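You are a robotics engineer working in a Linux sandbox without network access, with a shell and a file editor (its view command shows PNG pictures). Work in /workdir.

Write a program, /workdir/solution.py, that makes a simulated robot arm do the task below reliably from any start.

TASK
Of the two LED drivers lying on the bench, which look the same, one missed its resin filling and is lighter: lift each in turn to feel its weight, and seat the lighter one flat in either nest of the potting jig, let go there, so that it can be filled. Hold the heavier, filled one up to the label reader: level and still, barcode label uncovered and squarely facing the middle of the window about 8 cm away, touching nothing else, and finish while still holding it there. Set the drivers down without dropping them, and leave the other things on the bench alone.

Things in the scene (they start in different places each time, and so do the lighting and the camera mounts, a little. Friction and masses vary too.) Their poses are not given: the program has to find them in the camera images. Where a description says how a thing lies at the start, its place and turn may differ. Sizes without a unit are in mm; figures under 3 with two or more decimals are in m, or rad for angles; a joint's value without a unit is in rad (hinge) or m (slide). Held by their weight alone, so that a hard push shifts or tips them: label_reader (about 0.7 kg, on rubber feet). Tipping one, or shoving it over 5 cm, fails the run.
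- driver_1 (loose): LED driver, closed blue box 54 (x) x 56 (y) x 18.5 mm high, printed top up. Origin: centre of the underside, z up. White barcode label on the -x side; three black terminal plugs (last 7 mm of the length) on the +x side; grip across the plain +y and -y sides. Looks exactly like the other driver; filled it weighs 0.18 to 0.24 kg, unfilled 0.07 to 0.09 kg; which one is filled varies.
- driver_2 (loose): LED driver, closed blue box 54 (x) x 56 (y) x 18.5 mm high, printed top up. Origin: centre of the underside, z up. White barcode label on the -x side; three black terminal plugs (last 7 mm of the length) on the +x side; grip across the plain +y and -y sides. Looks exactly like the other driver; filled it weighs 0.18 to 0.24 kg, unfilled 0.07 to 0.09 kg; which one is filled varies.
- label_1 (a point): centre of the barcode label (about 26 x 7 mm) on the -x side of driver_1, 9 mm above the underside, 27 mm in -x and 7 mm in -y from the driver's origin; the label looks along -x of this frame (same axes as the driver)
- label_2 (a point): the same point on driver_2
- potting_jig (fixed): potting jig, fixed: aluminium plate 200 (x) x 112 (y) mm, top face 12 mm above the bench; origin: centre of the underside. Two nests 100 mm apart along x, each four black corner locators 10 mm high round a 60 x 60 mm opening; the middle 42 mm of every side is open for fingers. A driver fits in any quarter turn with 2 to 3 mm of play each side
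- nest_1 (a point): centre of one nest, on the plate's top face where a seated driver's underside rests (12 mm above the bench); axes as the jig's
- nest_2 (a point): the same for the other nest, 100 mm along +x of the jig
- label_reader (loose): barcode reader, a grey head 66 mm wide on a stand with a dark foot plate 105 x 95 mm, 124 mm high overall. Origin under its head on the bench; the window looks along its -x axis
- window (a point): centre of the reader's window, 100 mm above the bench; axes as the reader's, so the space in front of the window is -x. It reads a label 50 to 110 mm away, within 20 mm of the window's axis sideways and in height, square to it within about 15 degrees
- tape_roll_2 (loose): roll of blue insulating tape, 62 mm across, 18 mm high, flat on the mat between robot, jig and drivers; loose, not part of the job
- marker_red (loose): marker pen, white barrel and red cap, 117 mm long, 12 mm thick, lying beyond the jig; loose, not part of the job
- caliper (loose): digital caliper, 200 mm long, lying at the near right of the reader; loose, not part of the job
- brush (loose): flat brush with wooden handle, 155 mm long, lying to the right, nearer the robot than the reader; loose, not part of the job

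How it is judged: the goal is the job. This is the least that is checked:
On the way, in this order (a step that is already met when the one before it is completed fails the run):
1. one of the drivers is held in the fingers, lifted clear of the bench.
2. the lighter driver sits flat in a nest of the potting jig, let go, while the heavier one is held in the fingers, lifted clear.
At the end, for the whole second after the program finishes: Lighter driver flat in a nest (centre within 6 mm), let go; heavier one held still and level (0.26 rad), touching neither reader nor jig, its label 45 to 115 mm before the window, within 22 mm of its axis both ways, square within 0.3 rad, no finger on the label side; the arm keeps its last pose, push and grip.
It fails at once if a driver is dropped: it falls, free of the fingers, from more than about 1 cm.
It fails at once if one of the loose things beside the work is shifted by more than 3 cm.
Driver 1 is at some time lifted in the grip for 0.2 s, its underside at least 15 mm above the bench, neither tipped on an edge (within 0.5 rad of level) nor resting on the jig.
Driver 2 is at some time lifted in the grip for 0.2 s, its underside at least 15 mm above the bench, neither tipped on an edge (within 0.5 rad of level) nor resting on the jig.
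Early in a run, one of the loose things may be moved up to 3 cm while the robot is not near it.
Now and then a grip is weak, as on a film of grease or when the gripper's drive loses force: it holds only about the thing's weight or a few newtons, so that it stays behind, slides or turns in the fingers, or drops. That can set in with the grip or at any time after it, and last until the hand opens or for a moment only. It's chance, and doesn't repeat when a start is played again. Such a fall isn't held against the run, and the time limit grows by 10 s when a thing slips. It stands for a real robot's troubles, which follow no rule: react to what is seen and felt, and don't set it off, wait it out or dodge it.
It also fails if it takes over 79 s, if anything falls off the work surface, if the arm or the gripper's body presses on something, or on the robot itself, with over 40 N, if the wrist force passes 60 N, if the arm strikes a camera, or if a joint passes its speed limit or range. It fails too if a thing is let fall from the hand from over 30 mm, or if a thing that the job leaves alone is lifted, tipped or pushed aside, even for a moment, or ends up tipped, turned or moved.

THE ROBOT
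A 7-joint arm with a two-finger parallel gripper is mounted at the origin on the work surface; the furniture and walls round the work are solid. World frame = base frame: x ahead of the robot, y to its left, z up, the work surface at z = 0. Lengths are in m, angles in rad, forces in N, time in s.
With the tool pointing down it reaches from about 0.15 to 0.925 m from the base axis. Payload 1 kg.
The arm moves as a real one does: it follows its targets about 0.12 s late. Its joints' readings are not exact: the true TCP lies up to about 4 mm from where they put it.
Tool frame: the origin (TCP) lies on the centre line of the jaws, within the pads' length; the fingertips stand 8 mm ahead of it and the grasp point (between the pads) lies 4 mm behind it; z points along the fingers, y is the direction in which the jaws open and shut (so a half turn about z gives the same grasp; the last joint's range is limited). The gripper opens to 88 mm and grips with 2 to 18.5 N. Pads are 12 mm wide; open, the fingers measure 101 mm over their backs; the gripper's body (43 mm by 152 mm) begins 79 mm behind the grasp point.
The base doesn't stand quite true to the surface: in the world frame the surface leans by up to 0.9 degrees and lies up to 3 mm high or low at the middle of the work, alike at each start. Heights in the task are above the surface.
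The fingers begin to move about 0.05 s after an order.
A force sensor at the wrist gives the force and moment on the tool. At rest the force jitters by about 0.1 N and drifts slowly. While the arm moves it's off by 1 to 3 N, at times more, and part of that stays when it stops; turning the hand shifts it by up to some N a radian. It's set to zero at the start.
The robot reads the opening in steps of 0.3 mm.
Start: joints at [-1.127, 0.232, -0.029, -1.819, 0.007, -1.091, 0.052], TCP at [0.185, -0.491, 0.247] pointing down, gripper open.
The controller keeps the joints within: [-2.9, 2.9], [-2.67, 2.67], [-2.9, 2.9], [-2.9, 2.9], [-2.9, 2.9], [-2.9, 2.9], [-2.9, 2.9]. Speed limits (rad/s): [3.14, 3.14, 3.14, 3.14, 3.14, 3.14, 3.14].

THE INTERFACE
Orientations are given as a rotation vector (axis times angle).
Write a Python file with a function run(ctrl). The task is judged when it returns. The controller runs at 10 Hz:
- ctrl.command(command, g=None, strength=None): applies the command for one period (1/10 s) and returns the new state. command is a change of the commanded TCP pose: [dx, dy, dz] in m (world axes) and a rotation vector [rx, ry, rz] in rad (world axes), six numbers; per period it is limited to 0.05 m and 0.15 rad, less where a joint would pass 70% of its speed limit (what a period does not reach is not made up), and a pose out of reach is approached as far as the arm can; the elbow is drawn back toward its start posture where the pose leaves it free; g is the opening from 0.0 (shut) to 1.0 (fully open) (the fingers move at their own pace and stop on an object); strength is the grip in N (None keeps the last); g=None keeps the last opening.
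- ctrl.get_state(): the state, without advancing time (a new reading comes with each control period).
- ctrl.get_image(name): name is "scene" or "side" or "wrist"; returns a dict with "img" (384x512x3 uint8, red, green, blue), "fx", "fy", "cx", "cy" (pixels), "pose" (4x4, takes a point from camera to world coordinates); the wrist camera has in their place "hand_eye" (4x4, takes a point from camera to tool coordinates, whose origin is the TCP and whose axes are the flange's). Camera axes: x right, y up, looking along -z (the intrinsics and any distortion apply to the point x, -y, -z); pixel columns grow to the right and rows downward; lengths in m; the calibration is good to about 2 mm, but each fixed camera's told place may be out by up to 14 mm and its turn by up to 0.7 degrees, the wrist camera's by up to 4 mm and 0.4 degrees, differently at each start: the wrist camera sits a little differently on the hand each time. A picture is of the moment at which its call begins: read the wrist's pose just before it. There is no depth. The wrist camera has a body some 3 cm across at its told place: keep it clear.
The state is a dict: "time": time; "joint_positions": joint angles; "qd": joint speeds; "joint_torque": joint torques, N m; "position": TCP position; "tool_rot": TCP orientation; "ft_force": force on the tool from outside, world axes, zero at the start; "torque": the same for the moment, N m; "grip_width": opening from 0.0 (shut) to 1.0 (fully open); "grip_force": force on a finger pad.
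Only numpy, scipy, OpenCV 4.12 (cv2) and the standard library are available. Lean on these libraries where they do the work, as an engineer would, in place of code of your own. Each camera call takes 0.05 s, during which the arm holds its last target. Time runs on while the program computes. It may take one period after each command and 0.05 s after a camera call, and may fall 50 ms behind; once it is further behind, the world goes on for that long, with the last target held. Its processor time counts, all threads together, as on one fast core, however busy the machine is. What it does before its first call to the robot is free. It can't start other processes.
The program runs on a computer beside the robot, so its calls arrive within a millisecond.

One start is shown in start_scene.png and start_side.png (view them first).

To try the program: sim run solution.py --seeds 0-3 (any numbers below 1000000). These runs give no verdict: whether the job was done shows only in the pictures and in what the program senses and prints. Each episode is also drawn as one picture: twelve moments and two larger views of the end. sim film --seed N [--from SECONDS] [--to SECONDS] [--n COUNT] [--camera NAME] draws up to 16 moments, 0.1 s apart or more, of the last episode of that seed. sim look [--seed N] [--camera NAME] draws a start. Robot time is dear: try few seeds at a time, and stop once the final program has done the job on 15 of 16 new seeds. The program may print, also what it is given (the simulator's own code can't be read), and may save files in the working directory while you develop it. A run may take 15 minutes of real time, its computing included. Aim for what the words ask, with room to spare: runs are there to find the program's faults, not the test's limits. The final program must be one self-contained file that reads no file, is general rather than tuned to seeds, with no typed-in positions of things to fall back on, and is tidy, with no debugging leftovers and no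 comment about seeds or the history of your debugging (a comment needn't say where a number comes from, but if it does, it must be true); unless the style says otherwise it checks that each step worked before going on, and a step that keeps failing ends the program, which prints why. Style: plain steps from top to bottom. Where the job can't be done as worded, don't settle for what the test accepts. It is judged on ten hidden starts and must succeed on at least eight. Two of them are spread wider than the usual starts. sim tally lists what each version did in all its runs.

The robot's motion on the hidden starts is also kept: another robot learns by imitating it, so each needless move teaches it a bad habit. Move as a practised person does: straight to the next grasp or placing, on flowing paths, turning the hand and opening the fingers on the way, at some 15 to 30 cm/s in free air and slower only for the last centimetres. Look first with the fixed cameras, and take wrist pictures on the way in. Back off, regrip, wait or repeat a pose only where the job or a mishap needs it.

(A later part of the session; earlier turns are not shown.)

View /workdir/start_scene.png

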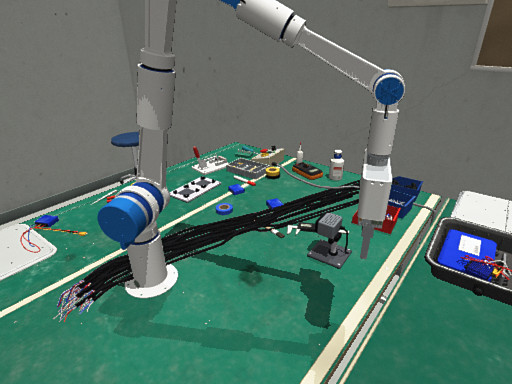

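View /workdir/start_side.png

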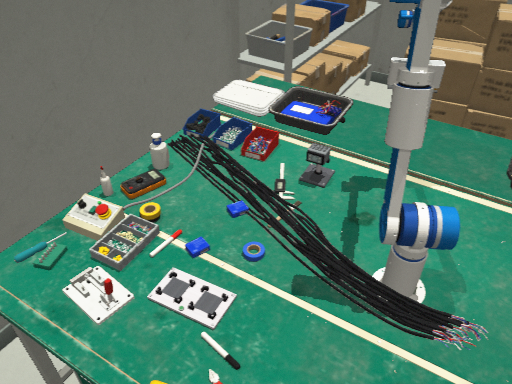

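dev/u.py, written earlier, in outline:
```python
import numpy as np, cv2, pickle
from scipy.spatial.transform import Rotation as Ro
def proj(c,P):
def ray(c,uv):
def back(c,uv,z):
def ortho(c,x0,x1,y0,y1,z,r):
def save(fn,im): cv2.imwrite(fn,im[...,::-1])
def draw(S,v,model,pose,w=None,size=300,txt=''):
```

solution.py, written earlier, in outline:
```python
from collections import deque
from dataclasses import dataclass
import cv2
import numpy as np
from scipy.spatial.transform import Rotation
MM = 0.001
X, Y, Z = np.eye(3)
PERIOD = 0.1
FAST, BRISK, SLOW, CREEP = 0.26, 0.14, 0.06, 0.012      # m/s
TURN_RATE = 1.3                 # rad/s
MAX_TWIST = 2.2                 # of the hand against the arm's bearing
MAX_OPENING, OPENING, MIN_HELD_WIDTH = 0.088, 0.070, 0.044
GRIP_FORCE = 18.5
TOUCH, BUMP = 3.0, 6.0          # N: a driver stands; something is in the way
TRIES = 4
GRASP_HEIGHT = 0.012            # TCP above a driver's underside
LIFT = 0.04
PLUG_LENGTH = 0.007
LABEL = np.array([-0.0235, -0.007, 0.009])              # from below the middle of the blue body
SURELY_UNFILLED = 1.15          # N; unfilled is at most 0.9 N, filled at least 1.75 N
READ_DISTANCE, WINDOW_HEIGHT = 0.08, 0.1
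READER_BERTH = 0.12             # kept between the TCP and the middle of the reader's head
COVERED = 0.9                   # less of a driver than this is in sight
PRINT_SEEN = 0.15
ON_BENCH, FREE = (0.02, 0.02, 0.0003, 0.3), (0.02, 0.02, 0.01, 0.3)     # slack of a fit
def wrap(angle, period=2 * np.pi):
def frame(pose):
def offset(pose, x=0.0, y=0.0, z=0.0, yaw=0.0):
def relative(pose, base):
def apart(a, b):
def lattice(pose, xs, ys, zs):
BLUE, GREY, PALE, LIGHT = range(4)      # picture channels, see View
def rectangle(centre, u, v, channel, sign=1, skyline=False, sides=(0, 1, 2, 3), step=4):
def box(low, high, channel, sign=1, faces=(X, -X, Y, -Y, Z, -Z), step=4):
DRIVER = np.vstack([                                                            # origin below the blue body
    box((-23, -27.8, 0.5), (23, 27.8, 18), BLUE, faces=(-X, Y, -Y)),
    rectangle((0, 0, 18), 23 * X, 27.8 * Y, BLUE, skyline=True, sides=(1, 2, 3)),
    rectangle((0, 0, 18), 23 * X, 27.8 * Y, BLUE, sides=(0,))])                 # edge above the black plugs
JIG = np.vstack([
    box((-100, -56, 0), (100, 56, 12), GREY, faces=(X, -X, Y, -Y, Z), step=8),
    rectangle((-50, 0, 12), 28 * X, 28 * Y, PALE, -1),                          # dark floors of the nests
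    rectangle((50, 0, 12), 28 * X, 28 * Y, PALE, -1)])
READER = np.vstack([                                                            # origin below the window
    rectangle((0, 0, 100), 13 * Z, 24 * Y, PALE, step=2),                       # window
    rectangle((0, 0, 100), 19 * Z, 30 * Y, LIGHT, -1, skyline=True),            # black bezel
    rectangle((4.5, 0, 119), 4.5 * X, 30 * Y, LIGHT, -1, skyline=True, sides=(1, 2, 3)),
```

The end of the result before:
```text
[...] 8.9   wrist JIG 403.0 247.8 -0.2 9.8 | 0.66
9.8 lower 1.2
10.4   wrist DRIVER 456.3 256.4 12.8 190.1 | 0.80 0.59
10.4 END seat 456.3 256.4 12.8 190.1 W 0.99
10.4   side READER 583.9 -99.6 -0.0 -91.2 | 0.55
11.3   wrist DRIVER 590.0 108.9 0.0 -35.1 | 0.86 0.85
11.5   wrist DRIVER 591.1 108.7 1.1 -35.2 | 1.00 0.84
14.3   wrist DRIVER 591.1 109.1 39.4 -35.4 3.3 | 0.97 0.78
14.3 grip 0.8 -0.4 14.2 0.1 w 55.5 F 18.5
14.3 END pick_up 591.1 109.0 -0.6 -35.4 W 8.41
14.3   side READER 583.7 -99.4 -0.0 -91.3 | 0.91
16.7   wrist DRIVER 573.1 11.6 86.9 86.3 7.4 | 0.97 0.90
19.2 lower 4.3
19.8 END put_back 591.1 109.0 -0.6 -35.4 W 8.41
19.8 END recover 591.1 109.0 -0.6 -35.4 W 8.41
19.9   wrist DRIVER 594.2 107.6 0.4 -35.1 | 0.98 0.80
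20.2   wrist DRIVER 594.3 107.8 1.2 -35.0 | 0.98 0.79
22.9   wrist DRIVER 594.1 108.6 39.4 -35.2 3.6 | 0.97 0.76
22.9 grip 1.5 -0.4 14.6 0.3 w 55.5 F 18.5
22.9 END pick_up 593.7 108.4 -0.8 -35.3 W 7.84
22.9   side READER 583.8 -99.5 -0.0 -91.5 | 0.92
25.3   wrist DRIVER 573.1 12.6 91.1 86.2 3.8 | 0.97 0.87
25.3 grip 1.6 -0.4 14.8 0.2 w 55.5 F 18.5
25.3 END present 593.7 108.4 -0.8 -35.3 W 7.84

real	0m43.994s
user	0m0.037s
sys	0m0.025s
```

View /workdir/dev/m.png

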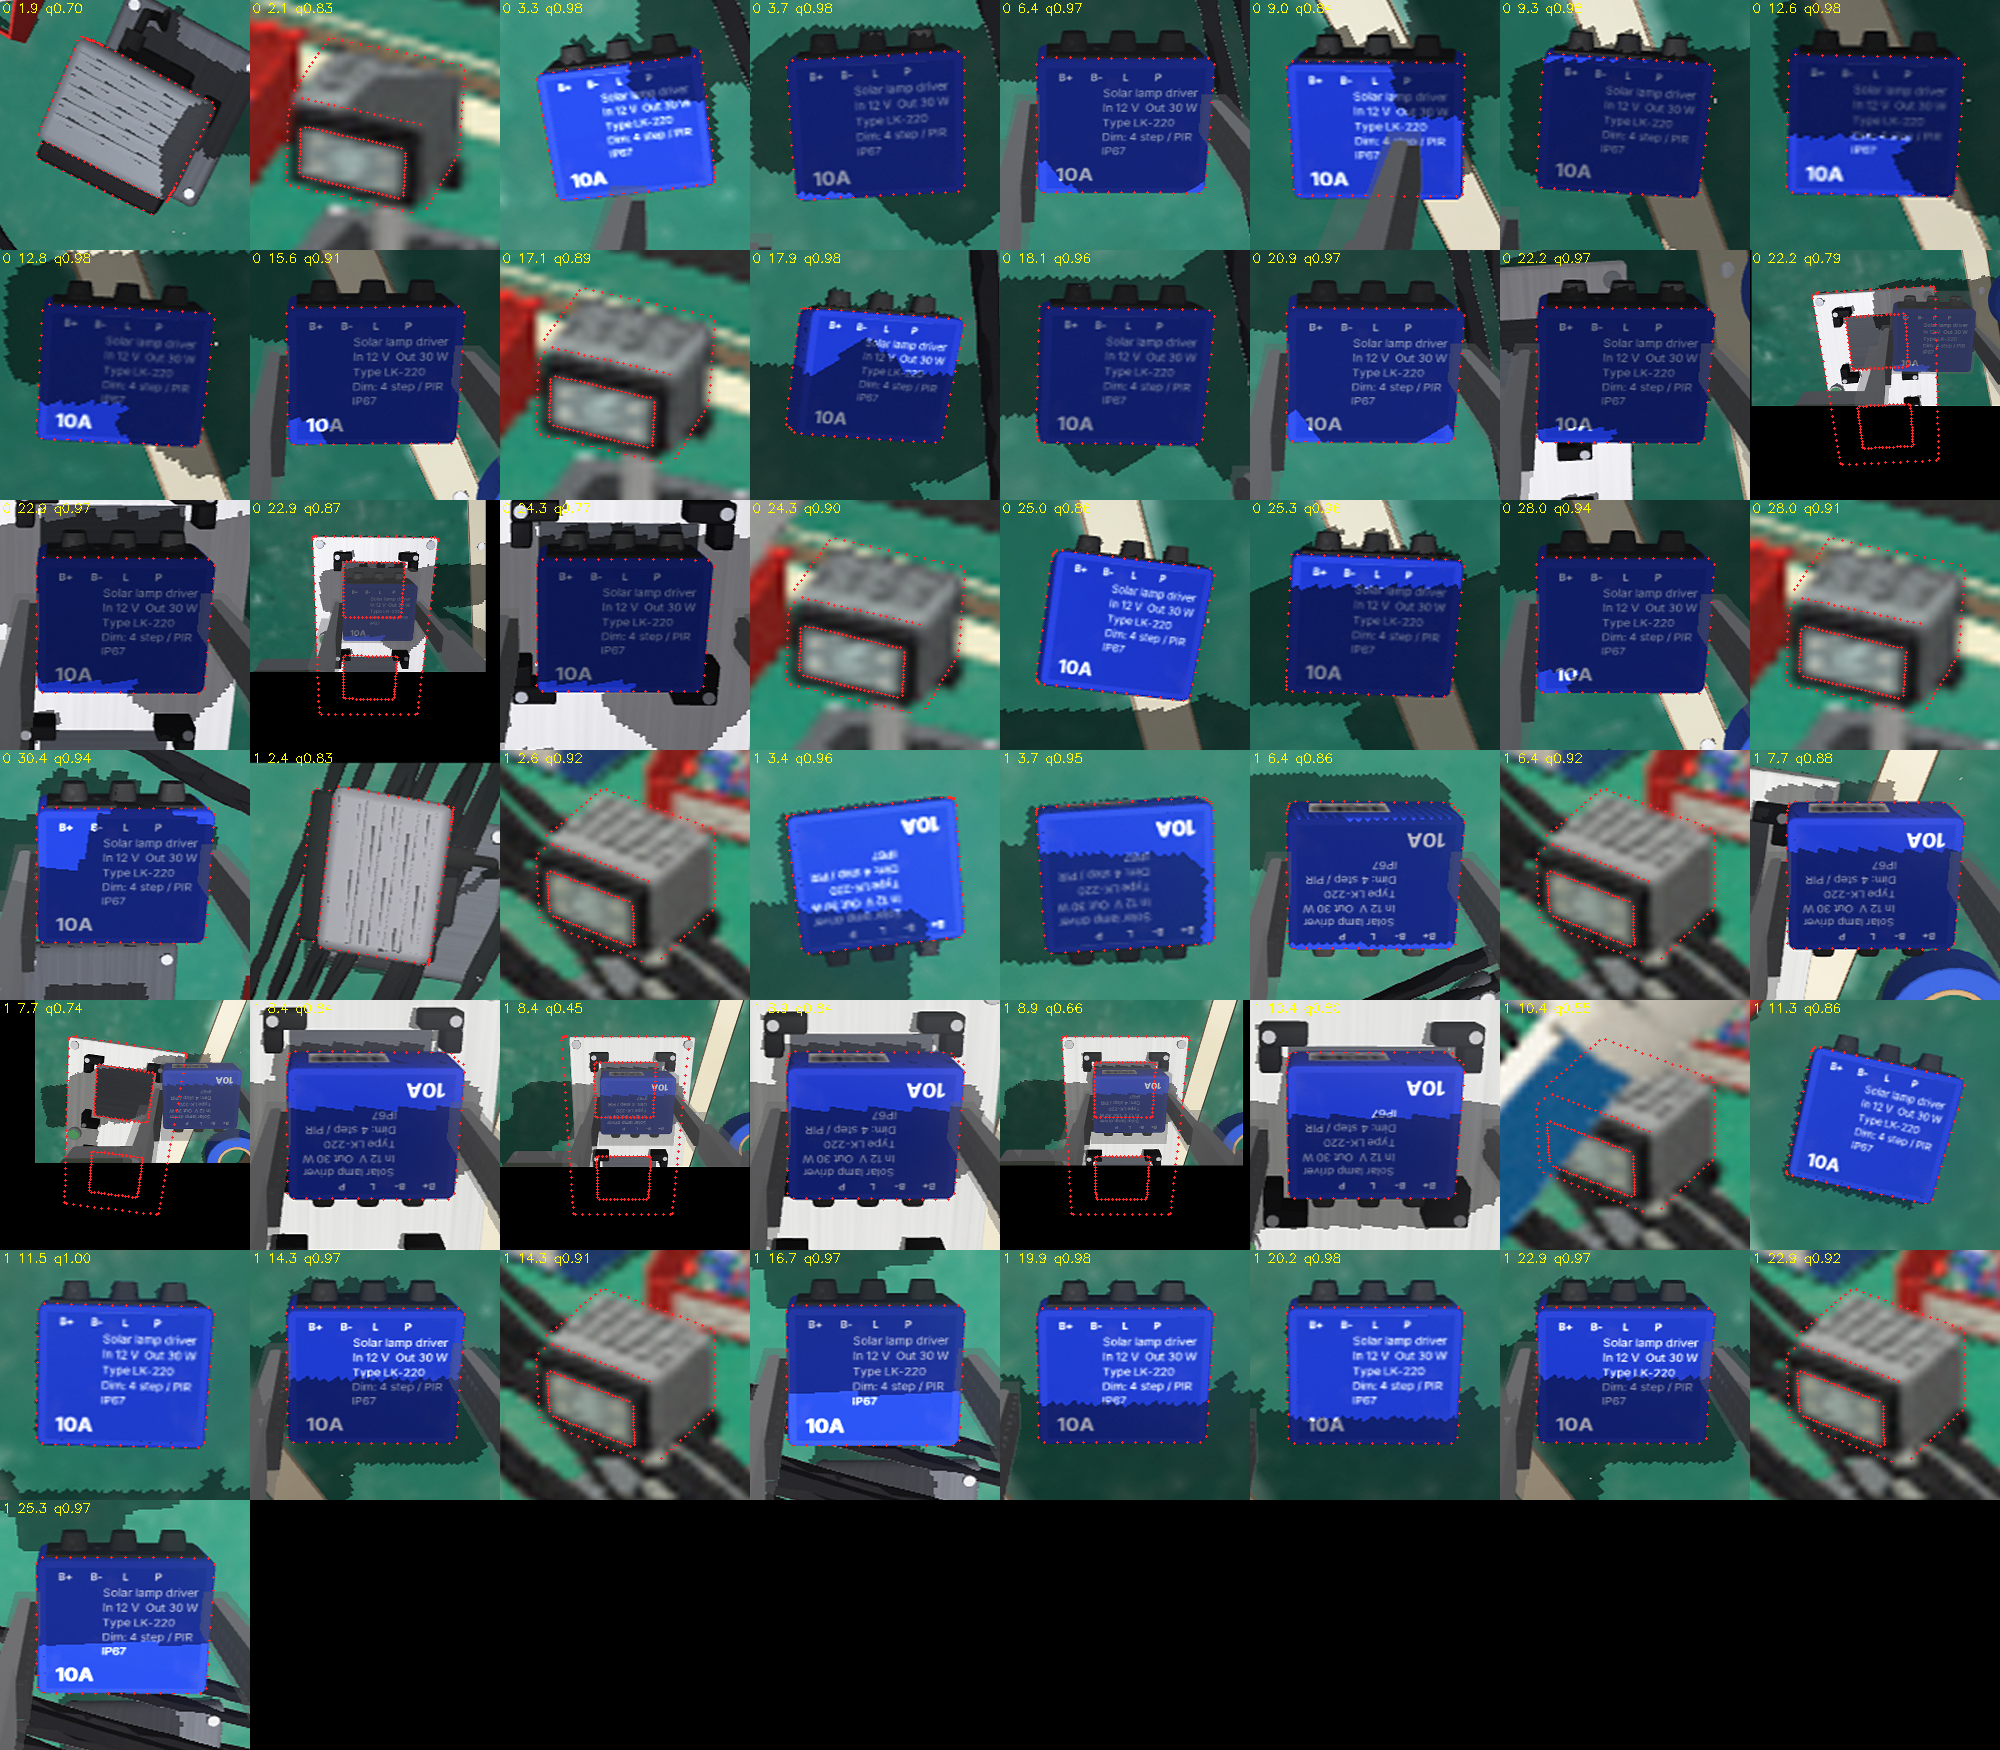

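```bash
cd /workdir/dev; cat > tr.py <<'E'
from u import *
import sys
L=pickle.load(open('logs/s%s.pkl'%sys.argv[1],'rb'))
for s in L['states']:
    if float(sys.argv[2])<=s['time']<=float(sys.argv[3]):
        z=Ro.from_rotvec(s['tool_rot']).apply([0,0,1])
        print('%.2f'%s['time'],(s['position']*1e3).round(1),'F',s['ft_force'].round(2),'w %.1f gf %.1f g %.2f'%(s['grip_width']*88,s['grip_force'],s['g']),s['joint_torque'][[1,3]].round(2),'tilt %.2f'%np.degrees(np.hypot(*z[:2])))
E
python3 tr.py 0 3.8 11.3; echo; python3 tr.py 0 13.5 15.7; echo; python3 tr.py 1 8.9 10.2;echo; python3 tr.py 1 13.6 17
```

```text
3.83 [543.3   9.5  72.4] F [-0.45  0.01  0.41] w 69.8 gf 0.0 g 0.80 [-9.31  5.33] tilt 0.03
3.93 [548.6   6.1  64.7] F [-1.2   0.42 -0.56] w 69.8 gf 0.0 g 0.80 [-10.41   4.86] tilt 0.08
4.03 [552.5   2.2  54.7] F [-1.16  0.32  0.46] w 69.8 gf 0.0 g 0.80 [-12.65   4.73] tilt 0.07
4.13 [554.4  -1.   44.9] F [-0.58 -1.53 -0.1 ] w 69.8 gf 0.0 g 0.80 [-13.42   4.65] tilt 0.05
4.23 [555.6  -1.8  36.7] F [-0.66 -0.61  0.19] w 69.8 gf 0.0 g 0.80 [-13.22   3.51] tilt 0.10
4.33 [556.1  -1.3  29.9] F [-1.05 -0.01 -0.07] w 69.8 gf 0.0 g 0.80 [-13.26   3.19] tilt 0.14
4.43 [555.6  -0.9  24.1] F [-1.11  0.14 -0.1 ] w 69.8 gf 0.0 g 0.80 [-13.46   3.31] tilt 0.11
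4.53 [555.3  -0.7  19.7] F [-0.64  0.33 -0.32] w 69.8 gf 0.0 g 0.80 [-13.59   3.22] tilt 0.09
4.63 [555.1  -0.6  16.7] F [-0.61  0.15 -0.08] w 69.8 gf 0.0 g 0.80 [-13.72   3.33] tilt 0.08
4.73 [554.7  -0.6  15. ] F [-0.64 -0.18  0.11] w 65.8 gf 0.0 g 0.00 [-13.85   3.77] tilt 0.06
4.83 [554.3  -0.6  14.5] F [-0.69  0.04  1.45] w 55.5 gf 18.5 g 0.00 [-12.53   4.24] tilt 0.06
4.93 [554.3  -0.6  14.5] F [-0.68  0.12  0.68] w 55.5 gf 18.5 g 0.00 [-12.67   4.44] tilt 0.06
5.03 [554.3  -0.6  14.5] F [-1.16  0.04  1.15] w 55.5 gf 18.5 g 0.00 [-12.69   4.52] tilt 0.05
5.13 [554.4  -0.6  14.5] F [-1.5  -0.01  1.28] w 55.5 gf 18.5 g 0.00 [-12.55   4.71] tilt 0.05
5.23 [554.5  -0.6  14.6] F [-0.67 -0.2  -0.67] w 55.5 gf 18.5 g 0.00 [-16.98   5.01] tilt 0.04
5.33 [553.8  -0.5  16.2] F [-0.82 -0.08 -1.36] w 55.5 gf 18.5 g 0.00 [-21.65   5.2 ] tilt 0.17
5.43 [553.9  -0.6  22.6] F [-0.88 -0.   -1.26] w 55.5 gf 18.5 g 0.00 [-20.74   5.2 ] tilt 0.16
5.53 [554.6  -0.6  32.5] F [-0.58 -0.23 -0.55] w 55.5 gf 18.5 g 0.00 [-18.78   5.14] tilt 0.06
5.63 [555.2  -0.6  42.7] F [-1.36  0.3  -0.71] w 55.5 gf 18.5 g 0.00 [-16.54   5.04] tilt 0.09
5.73 [555.4  -0.6  50.1] F [-0.21 -0.32  0.  ] w 55.5 gf 18.5 g 0.00 [-15.97   5.1 ] tilt 0.15
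5.83 [555.3  -0.6  53.8] F [-0.68 -0.12 -0.87] w 55.5 gf 18.5 g 0.00 [-15.88   5.11] tilt 0.14
5.93 [555.   -0.6  54.5] F [-0.57  0.23 -0.93] w 55.5 gf 18.5 g 0.00 [-16.54   5.37] tilt 0.09
6.03 [554.9  -0.6  54.7] F [-0.67  0.04 -0.93] w 55.5 gf 18.5 g 0.00 [-15.37   5.32] tilt 0.08
6.13 [555.   -0.6  54.9] F [-0.86  0.02 -0.96] w 55.5 gf 18.5 g 0.00 [-14.12   5.35] tilt 0.10
6.23 [555.1  -0.6  55.2] F [-0.85 -0.03 -0.87] w 55.5 gf 18.5 g 0.00 [-12.68   5.36] tilt 0.13
6.33 [555.1  -0.6  55.3] F [-0.71 -0.05 -0.94] w 55.5 gf 18.5 g 0.00 [-12.65   5.31] tilt 0.13
6.43 [555.1  -0.6  55. ] F [-0.84 -0.01 -0.94] w 55.5 gf 18.5 g 0.00 [-12.88   5.33] tilt 0.11
6.58 [554.9  -0.6  54.4] F [-0.93 -0.09 -0.73] w 55.5 gf 18.5 g 0.00 [-11.77   5.12] tilt 0.06
6.68 [555.4  -0.6  52.1] F [-0.2  -0.05 -0.47] w 55.5 gf 18.5 g 0.00 [-11.34   4.25] tilt 0.12
6.78 [556.3  -0.7  47.6] F [-0.97 -0.18 -0.77] w 55.5 gf 18.5 g 0.00 [-11.92   3.27] tilt 0.20
6.88 [555.8  -0.9  40.8] F [-0.48  0.04  0.01] w 55.5 gf 18.5 g 0.00 [-12.29   3.54] tilt 0.15
6.98 [555.  -1.  33.] F [-0.74  0.05 -0.53] w 55.5 gf 18.5 g 0.00 [-13.57   3.67] tilt 0.07
7.08 [554.5  -1.1  26.4] F [-0.65  0.05 -0.77] w 55.5 gf 18.5 g 0.00 [-14.51   3.62] tilt 0.04
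7.18 [554.5  -1.1  21.9] F [-1.04  0.29 -0.52] w 55.5 gf 18.5 g 0.00 [-14.19   3.47] tilt 0.05
7.28 [554.5  -1.1  18.8] F [-0.58  0.03 -0.93] w 55.5 gf 18.5 g 0.00 [-14.07   3.41] tilt 0.06
7.38 [554.6  -1.1  16.6] F [-0.73 -0.13 -0.74] w 55.5 gf 18.5 g 0.00 [-14.12   3.39] tilt 0.06
7.48 [554.6  -1.1  15.3] F [-0.62  0.09 -0.9 ] w 55.5 gf 18.5 g 0.00 [-13.72   3.37] tilt 0.07
7.58 [554.6  -1.1  14.4] F [-1.37  0.66  6.42] w 55.5 gf 18.5 g 0.00 [-11.45   3.35] tilt 0.08
7.68 [554.8  -1.1  14.1] F [-0.83 -0.01  0.23] w 59.5 gf 0.0 g 0.80 [-14.16   3.58] tilt 0.13
7.78 [554.3  -1.1  14. ] F [-0.49  0.27 -0.28] w 68.5 gf 0.0 g 0.80 [-14.74   4.06] tilt 0.07
7.88 [553.8  -1.2  14.1] F [-0.66 -0.07  0.17] w 69.8 gf 0.0 g 0.80 [-14.7    4.44] tilt 0.05
7.98 [553.3  -1.2  14.2] F [-0.85 -0.1  -0.27] w 69.8 gf 0.0 g 0.80 [-19.85   4.86] tilt 0.12
8.08 [553.1  -1.2  17.1] F [-0.63  0.3  -0.16] w 69.8 gf 0.0 g 0.80 [-20.9   4.9] tilt 0.19
8.18 [553.6  -1.2  24.6] F [-0.93  0.36 -0.2 ] w 69.8 gf 0.0 g 0.80 [-20.31   4.99] tilt 0.14
8.28 [554.   -0.4  35.6] F [-0.34 -0.21 -0.42] w 69.8 gf 0.0 g 0.80 [-19.24   4.79] tilt 0.07
8.38 [553.5   4.9  47.6] F [-1.1  -0.62  0.63] w 69.8 gf 0.0 g 0.80 [-17.13   4.7 ] tilt 0.12
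8.48 [552.   16.   57.8] F [-1.18 -0.82  0.73] w 69.8 gf 0.0 g 0.80 [-16.3   3.3] tilt 0.22
8.58 [549.5  35.3  64.8] F [-0.64 -0.26 -0.73] w 69.8 gf 0.0 g 0.80 [-15.9    3.23] tilt 0.28
8.68 [544.9  59.9  69. ] F [-0.71 -0.94 -0.75] w 69.8 gf 0.0 g 0.80 [-16.34   3.69] tilt 0.23
8.78 [539.9  86.   72.4] F [ 0.82  0.04 -0.14] w 69.8 gf 0.0 g 0.80 [-16.36   3.76] tilt 0.20
8.88 [534.8 112.   75.7] F [-1.17 -0.2  -0.5 ] w 69.8 gf 0.0 g 0.80 [-16.12   4.71] tilt 0.17
8.98 [528.7 137.6  78.5] F [-1.39 -0.68  0.87] w 69.8 gf 0.0 g 0.80 [-16.2    5.73] tilt 0.07
9.13 [523.4 167.9  82.3] F [-0.74 -0.53  0.31] w 69.8 gf 0.0 g 0.80 [-11.82   5.64] tilt 0.10
9.23 [522.7 182.3  83.3] F [-1.32  0.09 -0.17] w 69.8 gf 0.0 g 0.80 [-8.75  5.39] tilt 0.21
9.33 [523.6 193.8  80.5] F [-0.81 -0.11 -0.19] w 69.8 gf 0.0 g 0.80 [-9.46  5.23] tilt 0.16
9.48 [527.8 199.4  72.3] F [-1.36 -0.03  0.62] w 69.8 gf 0.0 g 0.80 [-9.69  5.24] tilt 0.08
9.58 [532.3 196.4  64.2] F [-0.63 -0.18  0.2 ] w 69.8 gf 0.0 g 0.80 [-11.37   4.96] tilt 0.08
9.68 [535.8 193.6  54.1] F [-0.48 -0.42  0.32] w 69.8 gf 0.0 g 0.80 [-13.44   4.98] tilt 0.06
9.78 [537.8 191.8  44.6] F [-1.03 -0.2  -0.11] w 69.8 gf 0.0 g 0.80 [-14.12   4.25] tilt 0.07
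9.88 [539.3 192.   36.9] F [-1.13 -0.38 -0.11] w 69.8 gf 0.0 g 0.80 [-13.81   3.17] tilt 0.12
9.98 [538.9 192.3  29.9] F [-1.62  0.3  -0.35] w 69.8 gf 0.0 g 0.80 [-13.87   3.41] tilt 0.11
10.08 [538.4 192.4  24.1] F [-0.79  0.28 -0.07] w 69.8 gf 0.0 g 0.80 [-14.08   3.41] tilt 0.08
10.18 [538.2 192.4  19.8] F [-0.97  0.21 -0.16] w 69.8 gf 0.0 g 0.80 [-14.27   3.35] tilt 0.07
10.28 [538.1 192.4  16.8] F [-1.01 -0.27 -0.1 ] w 69.8 gf 0.0 g 0.80 [-14.39   3.34] tilt 0.07
10.38 [538.  192.4  15.3] F [-1.09 -0.17 -0.03] w 65.8 gf 0.0 g 0.00 [-14.45   3.32] tilt 0.07
10.48 [537.9 192.3  14.9] F [-0.88  0.06  0.86] w 55.5 gf 18.5 g 0.00 [-13.48   3.47] tilt 0.07
10.58 [537.9 192.3  14.9] F [-0.69  0.01  1.08] w 55.5 gf 18.5 g 0.00 [-13.17   3.72] tilt 0.09
10.68 [537.8 192.4  14.8] F [-0.37  0.27  0.53] w 55.9 gf 3.3 g 0.00 [-13.4   4. ] tilt 0.08
10.78 [537.5 192.5  14.5] F [-0.87  0.11  0.21] w 55.9 gf 1.4 g 0.00 [-13.71   4.36] tilt 0.05
10.88 [537.2 192.4  14.5] F [-0.73  0.34  0.2 ] w 55.9 gf 1.4 g 0.00 [-18.47   4.66] tilt 0.04
10.98 [536.8 192.2  16.4] F [-0.55  0.21 -0.42] w 55.9 gf 1.4 g 0.00 [-21.47   4.91] tilt 0.17
11.08 [537.  192.1  22.9] F [-0.87 -0.28 -0.97] w 55.9 gf 1.4 g 0.00 [-20.74   4.95] tilt 0.16
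11.18 [537.4 191.8  32.8] F [-1.47  0.19 -0.71] w 22.6 gf 0.0 g 0.00 [-18.82   5.06] tilt 0.12
11.28 [538.  192.1  42.9] F [-1.39 -0.21  0.14] w 12.3 gf 0.0 g 1.00 [-16.8    4.89] tilt 0.08

13.58 [538.1 192.7  24.6] F [-0.97 -0.13 -0.02] w 69.8 gf 0.0 g 0.80 [-14.21   3.37] tilt 0.06
13.68 [538.1 192.6  20.3] F [-0.66 -0.03  0.01] w 69.8 gf 0.0 g 0.80 [-14.32   3.34] tilt 0.06
13.78 [538.1 192.6  17.4] F [-0.96 -0.1   0.21] w 69.8 gf 0.0 g 0.80 [-14.42   3.31] tilt 0.07
13.88 [538.1 192.6  15.9] F [-1.08 -0.21 -0.15] w 65.8 gf 0.0 g 0.00 [-14.53   3.33] tilt 0.07
13.98 [538.1 192.5  15.5] F [-1.27  0.13  1.04] w 55.5 gf 18.5 g 0.00 [-13.68   3.33] tilt 0.07
14.08 [538.1 192.5  15.6] F [-1.29 -0.11  0.72] w 55.5 gf 18.5 g 0.00 [-13.45   3.42] tilt 0.08
14.18 [538.1 192.5  15.5] F [-1.21 -0.13  1.17] w 55.5 gf 18.5 g 0.00 [-13.45   3.49] tilt 0.08
14.28 [538.1 192.5  15.5] F [-1.25 -0.06  1.54] w 55.5 gf 18.5 g 0.00 [-13.05   3.65] tilt 0.08
14.38 [538.1 192.5  15.5] F [-0.95 -0.13  1.04] w 55.5 gf 18.5 g 0.00 [-18.14   4.03] tilt 0.08
14.48 [536.5 192.1  16.6] F [-1.06  0.05 -1.98] w 55.5 gf 18.5 g 0.00 [-22.89   5.22] tilt 0.24
14.58 [535.7 191.9  22.5] F [-0.84 -0.04 -2.93] w 55.5 gf 18.5 g 0.00 [-22.31   6.01] tilt 0.33
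14.68 [536.8 192.1  32.7] F [-1.1  -0.04 -1.92] w 55.5 gf 18.5 g 0.00 [-20.07   5.6 ] tilt 0.17
14.78 [537.9 192.5  43.2] F [-0.95 -0.02 -1.18] w 55.5 gf 18.5 g 0.00 [-17.89   5.43] tilt 0.06
14.88 [538.3 192.7  50.7] F [-1.26 -0.64 -2.23] w 55.5 gf 18.5 g 0.00 [-17.3    5.49] tilt 0.12
14.98 [538.3 192.7  54.5] F [-1.26  0.01 -1.99] w 55.5 gf 18.5 g 0.00 [-17.28   5.57] tilt 0.12
15.08 [538.1 192.6  55.2] F [-1.22  0.14 -1.95] w 55.5 gf 18.5 g 0.00 [-18.54   5.76] tilt 0.07
15.18 [537.9 192.5  55.2] F [-1.17  0.01 -1.98] w 55.5 gf 18.5 g 0.00 [-18.22   5.87] tilt 0.06
15.28 [537.9 192.5  55.2] F [-1.05 -0.09 -2.02] w 55.5 gf 18.5 g 0.00 [-18.15   5.87] tilt 0.05
15.38 [538.1 192.6  55.3] F [-1.15 -0.24 -2.05] w 55.5 gf 18.5 g 0.00 [-18.04   5.76] tilt 0.06
15.48 [538.1 192.6  55.4] F [-1.24 -0.08 -1.96] w 55.5 gf 18.5 g 0.00 [-17.97   5.81] tilt 0.07
15.58 [538.1 192.6  55.4] F [-1.07 -0.17 -2.04] w 55.5 gf 18.5 g 0.00 [-17.85   5.77] tilt 0.07

8.91 [455.9 255.9  45.2] F [ 0.04  1.08 -0.86] w 55.5 gf 18.5 g 0.00 [-13.7    4.92] tilt 0.07
9.06 [456.  256.1  45.1] F [ 0.23  1.08 -0.79] w 55.5 gf 18.5 g 0.00 [-13.12   4.71] tilt 0.08
9.16 [456.4 256.5  44.9] F [ 0.2   1.09 -0.42] w 55.5 gf 18.5 g 0.00 [-11.15   3.88] tilt 0.17
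9.26 [457.  256.9  43. ] F [ 0.46  1.35 -0.35] w 55.5 gf 18.5 g 0.00 [-11.05   3.06] tilt 0.25
9.36 [456.4 256.6  38.9] F [ 0.13  0.84 -0.64] w 55.5 gf 18.5 g 0.00 [-11.87   3.33] tilt 0.19
9.46 [455.7 256.2  34.1] F [ 0.16  1.39 -1.16] w 55.5 gf 18.5 g 0.00 [-12.54   3.4 ] tilt 0.10
9.56 [455.4 256.   29.9] F [ 0.53  1.48 -0.51] w 55.5 gf 18.5 g 0.00 [-13.18   3.44] tilt 0.06
9.66 [455.3 256.   27.1] F [ 0.14  0.91 -0.65] w 55.5 gf 18.5 g 0.00 [-13.37   3.34] tilt 0.05
9.76 [455.5 256.   26.1] F [-0.91  1.05  7.08] w 55.5 gf 18.5 g 0.00 [-9.44  2.89] tilt 0.07
9.86 [455.9 256.2  25.8] F [0.3  1.11 0.3 ] w 59.9 gf 0.0 g 0.80 [-13.18   3.06] tilt 0.17
9.96 [455.5 256.1  25.7] F [0.04 1.1  0.15] w 68.5 gf 0.0 g 0.80 [-15.14   3.11] tilt 0.09
10.06 [455.3 256.   25.7] F [0.26 1.15 0.03] w 69.8 gf 0.0 g 0.80 [-16.02   3.03] tilt 0.04
10.16 [454.9 255.8  26. ] F [0.25 1.01 0.11] w 69.8 gf 0.0 g 0.80 [-19.1    3.37] tilt 0.06

13.66 [591.3 108.3  52.6] F [ 0.59  0.45 -2.06] w 55.5 gf 18.5 g 0.00 [-18.73   5.82] tilt 0.11
13.76 [591.3 108.3  53.3] F [ 0.26  0.55 -2.2 ] w 55.5 gf 18.5 g 0.00 [-20.06   5.64] tilt 0.08
13.86 [591.5 108.3  53.3] F [ 0.39  0.7  -2.61] w 55.5 gf 18.5 g 0.00 [-20.53   5.29] tilt 0.07
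13.96 [591.7 108.4  53.5] F [ 0.17  0.67 -2.41] w 55.5 gf 18.5 g 0.00 [-20.48   4.87] tilt 0.08
14.06 [592.  108.4  53.7] F [ 0.42  0.55 -2.48] w 55.5 gf 18.5 g 0.00 [-20.43   4.36] tilt 0.11
14.16 [591.9 108.4  53.7] F [ 0.4   0.69 -2.12] w 55.5 gf 18.5 g 0.00 [-20.39   4.41] tilt 0.09
14.26 [591.5 108.3  53.6] F [ 0.28  0.31 -2.17] w 55.5 gf 18.5 g 0.00 [-20.37   4.54] tilt 0.07
14.46 [591.2 108.   53.5] F [ 0.23  1.06 -2.83] w 55.5 gf 18.5 g 0.00 [-21.25   4.39] tilt 0.07
14.56 [591.1 106.9  54.2] F [ 0.18  1.15 -2.64] w 55.5 gf 18.5 g 0.00 [-21.33   4.33] tilt 0.08
14.66 [590.8 104.4  55.6] F [ 0.87  0.63 -2.2 ] w 55.5 gf 18.5 g 0.00 [-21.2    4.34] tilt 0.10
14.76 [590.1 100.5  57.8] F [ 0.98  1.13 -2.5 ] w 55.5 gf 18.5 g 0.00 [-21.06   4.36] tilt 0.09
14.86 [589.1  95.3  60.6] F [ 0.51  0.68 -1.25] w 55.5 gf 18.5 g 0.00 [-20.28   4.48] tilt 0.09
14.96 [588.2  89.7  63.7] F [-0.03  0.16 -2.68] w 55.5 gf 18.5 g 0.00 [-19.92   4.5 ] tilt 0.10
15.06 [587.2  84.   66.8] F [ 0.61  1.54 -1.92] w 55.5 gf 18.5 g 0.00 [-19.65   4.55] tilt 0.10
15.16 [586.2  78.4  69.9] F [ 0.22  0.92 -2.29] w 55.5 gf 18.5 g 0.00 [-19.65   4.59] tilt 0.11
15.26 [585.2  72.9  73. ] F [ 0.15  1.77 -2.59] w 55.5 gf 18.5 g 0.00 [-19.4    4.64] tilt 0.11
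15.36 [584.3  67.3  76.1] F [ 0.63  0.67 -2.33] w 55.5 gf 18.5 g 0.00 [-19.24   4.63] tilt 0.11
15.46 [583.3  61.7  79.2] F [-0.19  1.38 -2.28] w 55.5 gf 18.5 g 0.00 [-19.09   4.64] tilt 0.11
15.56 [582.3  56.2  82.3] F [ 0.    1.23 -2.14] w 55.5 gf 18.5 g 0.00 [-18.96   4.69] tilt 0.11
15.66 [581.3  50.6  85.3] F [-0.54  2.21 -2.64] w 55.5 gf 18.5 g 0.00 [-18.81   4.73] tilt 0.11
15.76 [580.3  45.1  88.4] F [-0.1   2.33 -3.36] w 55.5 gf 18.5 g 0.00 [-18.63   4.69] tilt 0.11
15.86 [579.3  39.5  91.5] F [-0.75  1.46 -2.33] w 55.5 gf 18.5 g 0.00 [-18.54   4.69] tilt 0.11
15.96 [578.3  33.9  94.5] F [-0.31  1.35 -1.68] w 55.5 gf 18.5 g 0.00 [-18.34   4.73] tilt 0.11
16.06 [577.3  28.4  97.6] F [-0.72  0.67 -3.4 ] w 55.5 gf 18.5 g 0.00 [-18.15   4.77] tilt 0.10
16.16 [576.4  23.  100.6] F [-0.85  2.5  -2.01] w 55.5 gf 18.5 g 0.00 [-17.67   4.82] tilt 0.10
16.26 [575.6  18.6 103. ] F [-0.39  1.97 -2.15] w 55.5 gf 18.5 g 0.00 [-17.39   4.86] tilt 0.11
16.36 [575.1  15.5 104.7] F [-0.9   1.55 -2.31] w 55.5 gf 18.5 g 0.00 [-17.41   4.9 ] tilt 0.10
16.46 [574.7  15.1 105.5] F [-0.62  1.66 -2.42] w 55.5 gf 18.5 g 0.00 [-17.2    5.65] tilt 0.13
16.56 [573.6  14.  105.2] F [-0.84  1.58 -2.8 ] w 55.5 gf 18.5 g 0.00 [-16.53   6.76] tilt 0.10
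16.66 [573.6  13.5 105.5] F [-0.77  1.64 -2.28] w 55.5 gf 18.5 g 0.00 [-15.09   6.49] tilt 0.07
16.81 [574.2  14.  106.3] F [-0.9   1.77 -2.16] w 55.5 gf 18.5 g 0.00 [-12.04   6.48] tilt 0.06
16.91 [574.6  15.5 105.6] F [-0.34  1.31 -2.34] w 55.5 gf 18.5 g 0.00 [-12.43   6.45] tilt 0.09
```

```bash
cd /workdir/dev; cat > t3.py <<'E'
from u import *
import sys;sys.path.insert(0,'..')
import solution as S
from solution import *
from scipy.optimize import minimize
V=[]
for s in '01':
    L=pickle.load(open('logs/s%s.pkl'%s,'rb'))
    for i,T,h,m,p,t in L['fits']:
        if m=='DRIVER' and len(p)==5 and abs(p[4])<.07: v=View(L['shots'][i][2],T);v.hidden=h;V.append((v,p))
def mk(a):
    wt,wb,lt,lb,zt=a
    side=box((-lb,-wb,.5),(lb,wb,zt),BLUE,faces=(-X,Y,-Y))
    return np.vstack([side,rectangle((0,0,zt),lt*X,wt*Y,BLUE,skyline=True,sides=(1,2,3)),rectangle((0,0,zt),lt*X,wt*Y,BLUE,sides=(0,))])
for a in [(27.8,27.8,23,23,18),(27.8,27.8,23.5,23.5,18),(27.8,27.8,23.3,23,18),(27.8,27.8,23.5,23,18),(27.8,27.8,23.7,23.2,18),(27.7,27.7,23.5,23.1,18.2)]:
    r=[fit(v,mk(a),p,(*FREE,.2)) for v,p in V]
    print(a,np.degrees([x[0][4] for x in r]).round(1),np.mean([x[1] for x in r]).round(3),np.mean([x[0][2]-p[2] for x,(v,p) in zip(r,V)]).round(4))
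E
python3 t3.py; grep -n "^def \|^class " ../solution.py
```

```text
(27.8, 27.8, 23, 23, 18) [ 3.2  3.   3.2  3.6  3.3  3.2 -1.9 -1.1 -1.8 -1.8  3.4  3.7  3.9] 0.926 -0.0
(27.8, 27.8, 23.5, 23.5, 18) [1.1 0.9 0.9 1.3 1.2 1.  0.7 1.4 0.6 0.8 1.2 1.3 1.6] 0.945 -0.0008
(27.8, 27.8, 23.3, 23, 18) [ 1.9  1.7  1.9  2.2  2.   1.9 -1.4 -0.6 -1.3 -1.4  2.1  2.3  2.6] 0.941 -0.0004
(27.8, 27.8, 23.5, 23, 18) [ 1.1  0.9  0.9  1.3  1.2  1.  -0.9 -0.3 -0.8 -1.2  1.2  1.3  1.6] 0.945 -0.0006
(27.8, 27.8, 23.7, 23.2, 18) [0.2 0.  0.1 0.4 0.4 0.2 0.1 1.1 0.2 0.  0.3 0.4 0.7] 0.945 -0.0008
(27.7, 27.7, 23.5, 23.1, 18.2) [0.7 0.5 0.5 0.9 0.9 0.7 0.  1.1 0.2 0.1 0.9 0.9 1.2] 0.945 -0.0005
42:def wrap(angle, period=2 * np.pi):
46:def frame(pose):
54:def offset(pose, x=0.0, y=0.0, z=0.0, yaw=0.0):
60:def relative(pose, base):
65:def apart(a, b):
69:def lattice(pose, xs, ys, zs):
79:def rectangle(centre, u, v, channel, sign=1, skyline=False, sides=(0, 1, 2, 3), step=4):
97:def box(low, high, channel, sign=1, faces=(X, -X, Y, -Y, Z, -Z), step=4):
124:class View:
164:def edges_in(view, model, matrix, shifts=np.zeros((1, 3))):
177:def search(view, model, places, yaws, reach):
192:def grid(pose, radius, step):
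198:def fit(view, model, start, slack, reaches=(5, 3, 2, 2)):
232:class Failure(Exception):
236:class Mishap(Exception):
241:class Driver:
248:def eroded(mask, size):
252:def find_anywhere(name, view, model, mask, anchor, yaws):
271:def find_jig(view):
278:def find_reader(view):
287:def blue_boxes(view, centre, radius, cell, turn):
320:def fit_driver(view, guess, slack):
335:def refind(view, model, guess, radius, step, reach, slack):
343:class Arm:
440:def nearest_turn(pose, period, yaw):
448:def head_of(reader):
452:def travel(arm, goal, reader):
464:def hits_reader(hand, reader):
474:class Bench:
481:def survey(arm):
493:def pass_over_reader(arm, bench):
515:def watch_reader(arm, bench):
523:def look_at_driver(arm, bench, driver):
539:def grasp_for(arm, bench, driver):
547:def look_in_hand(arm):
561:def pick_up(arm, bench, driver):
597:def lower(arm, rest):
606:def let_go(arm):
613:def put_back(arm, bench, driver):
627:def seat(arm, bench, driver):
662:def present(arm, bench, driver):
675:def recover(arm, bench, driver):
695:def handle(arm, bench, driver, step=None):
711:def run(ctrl):
```

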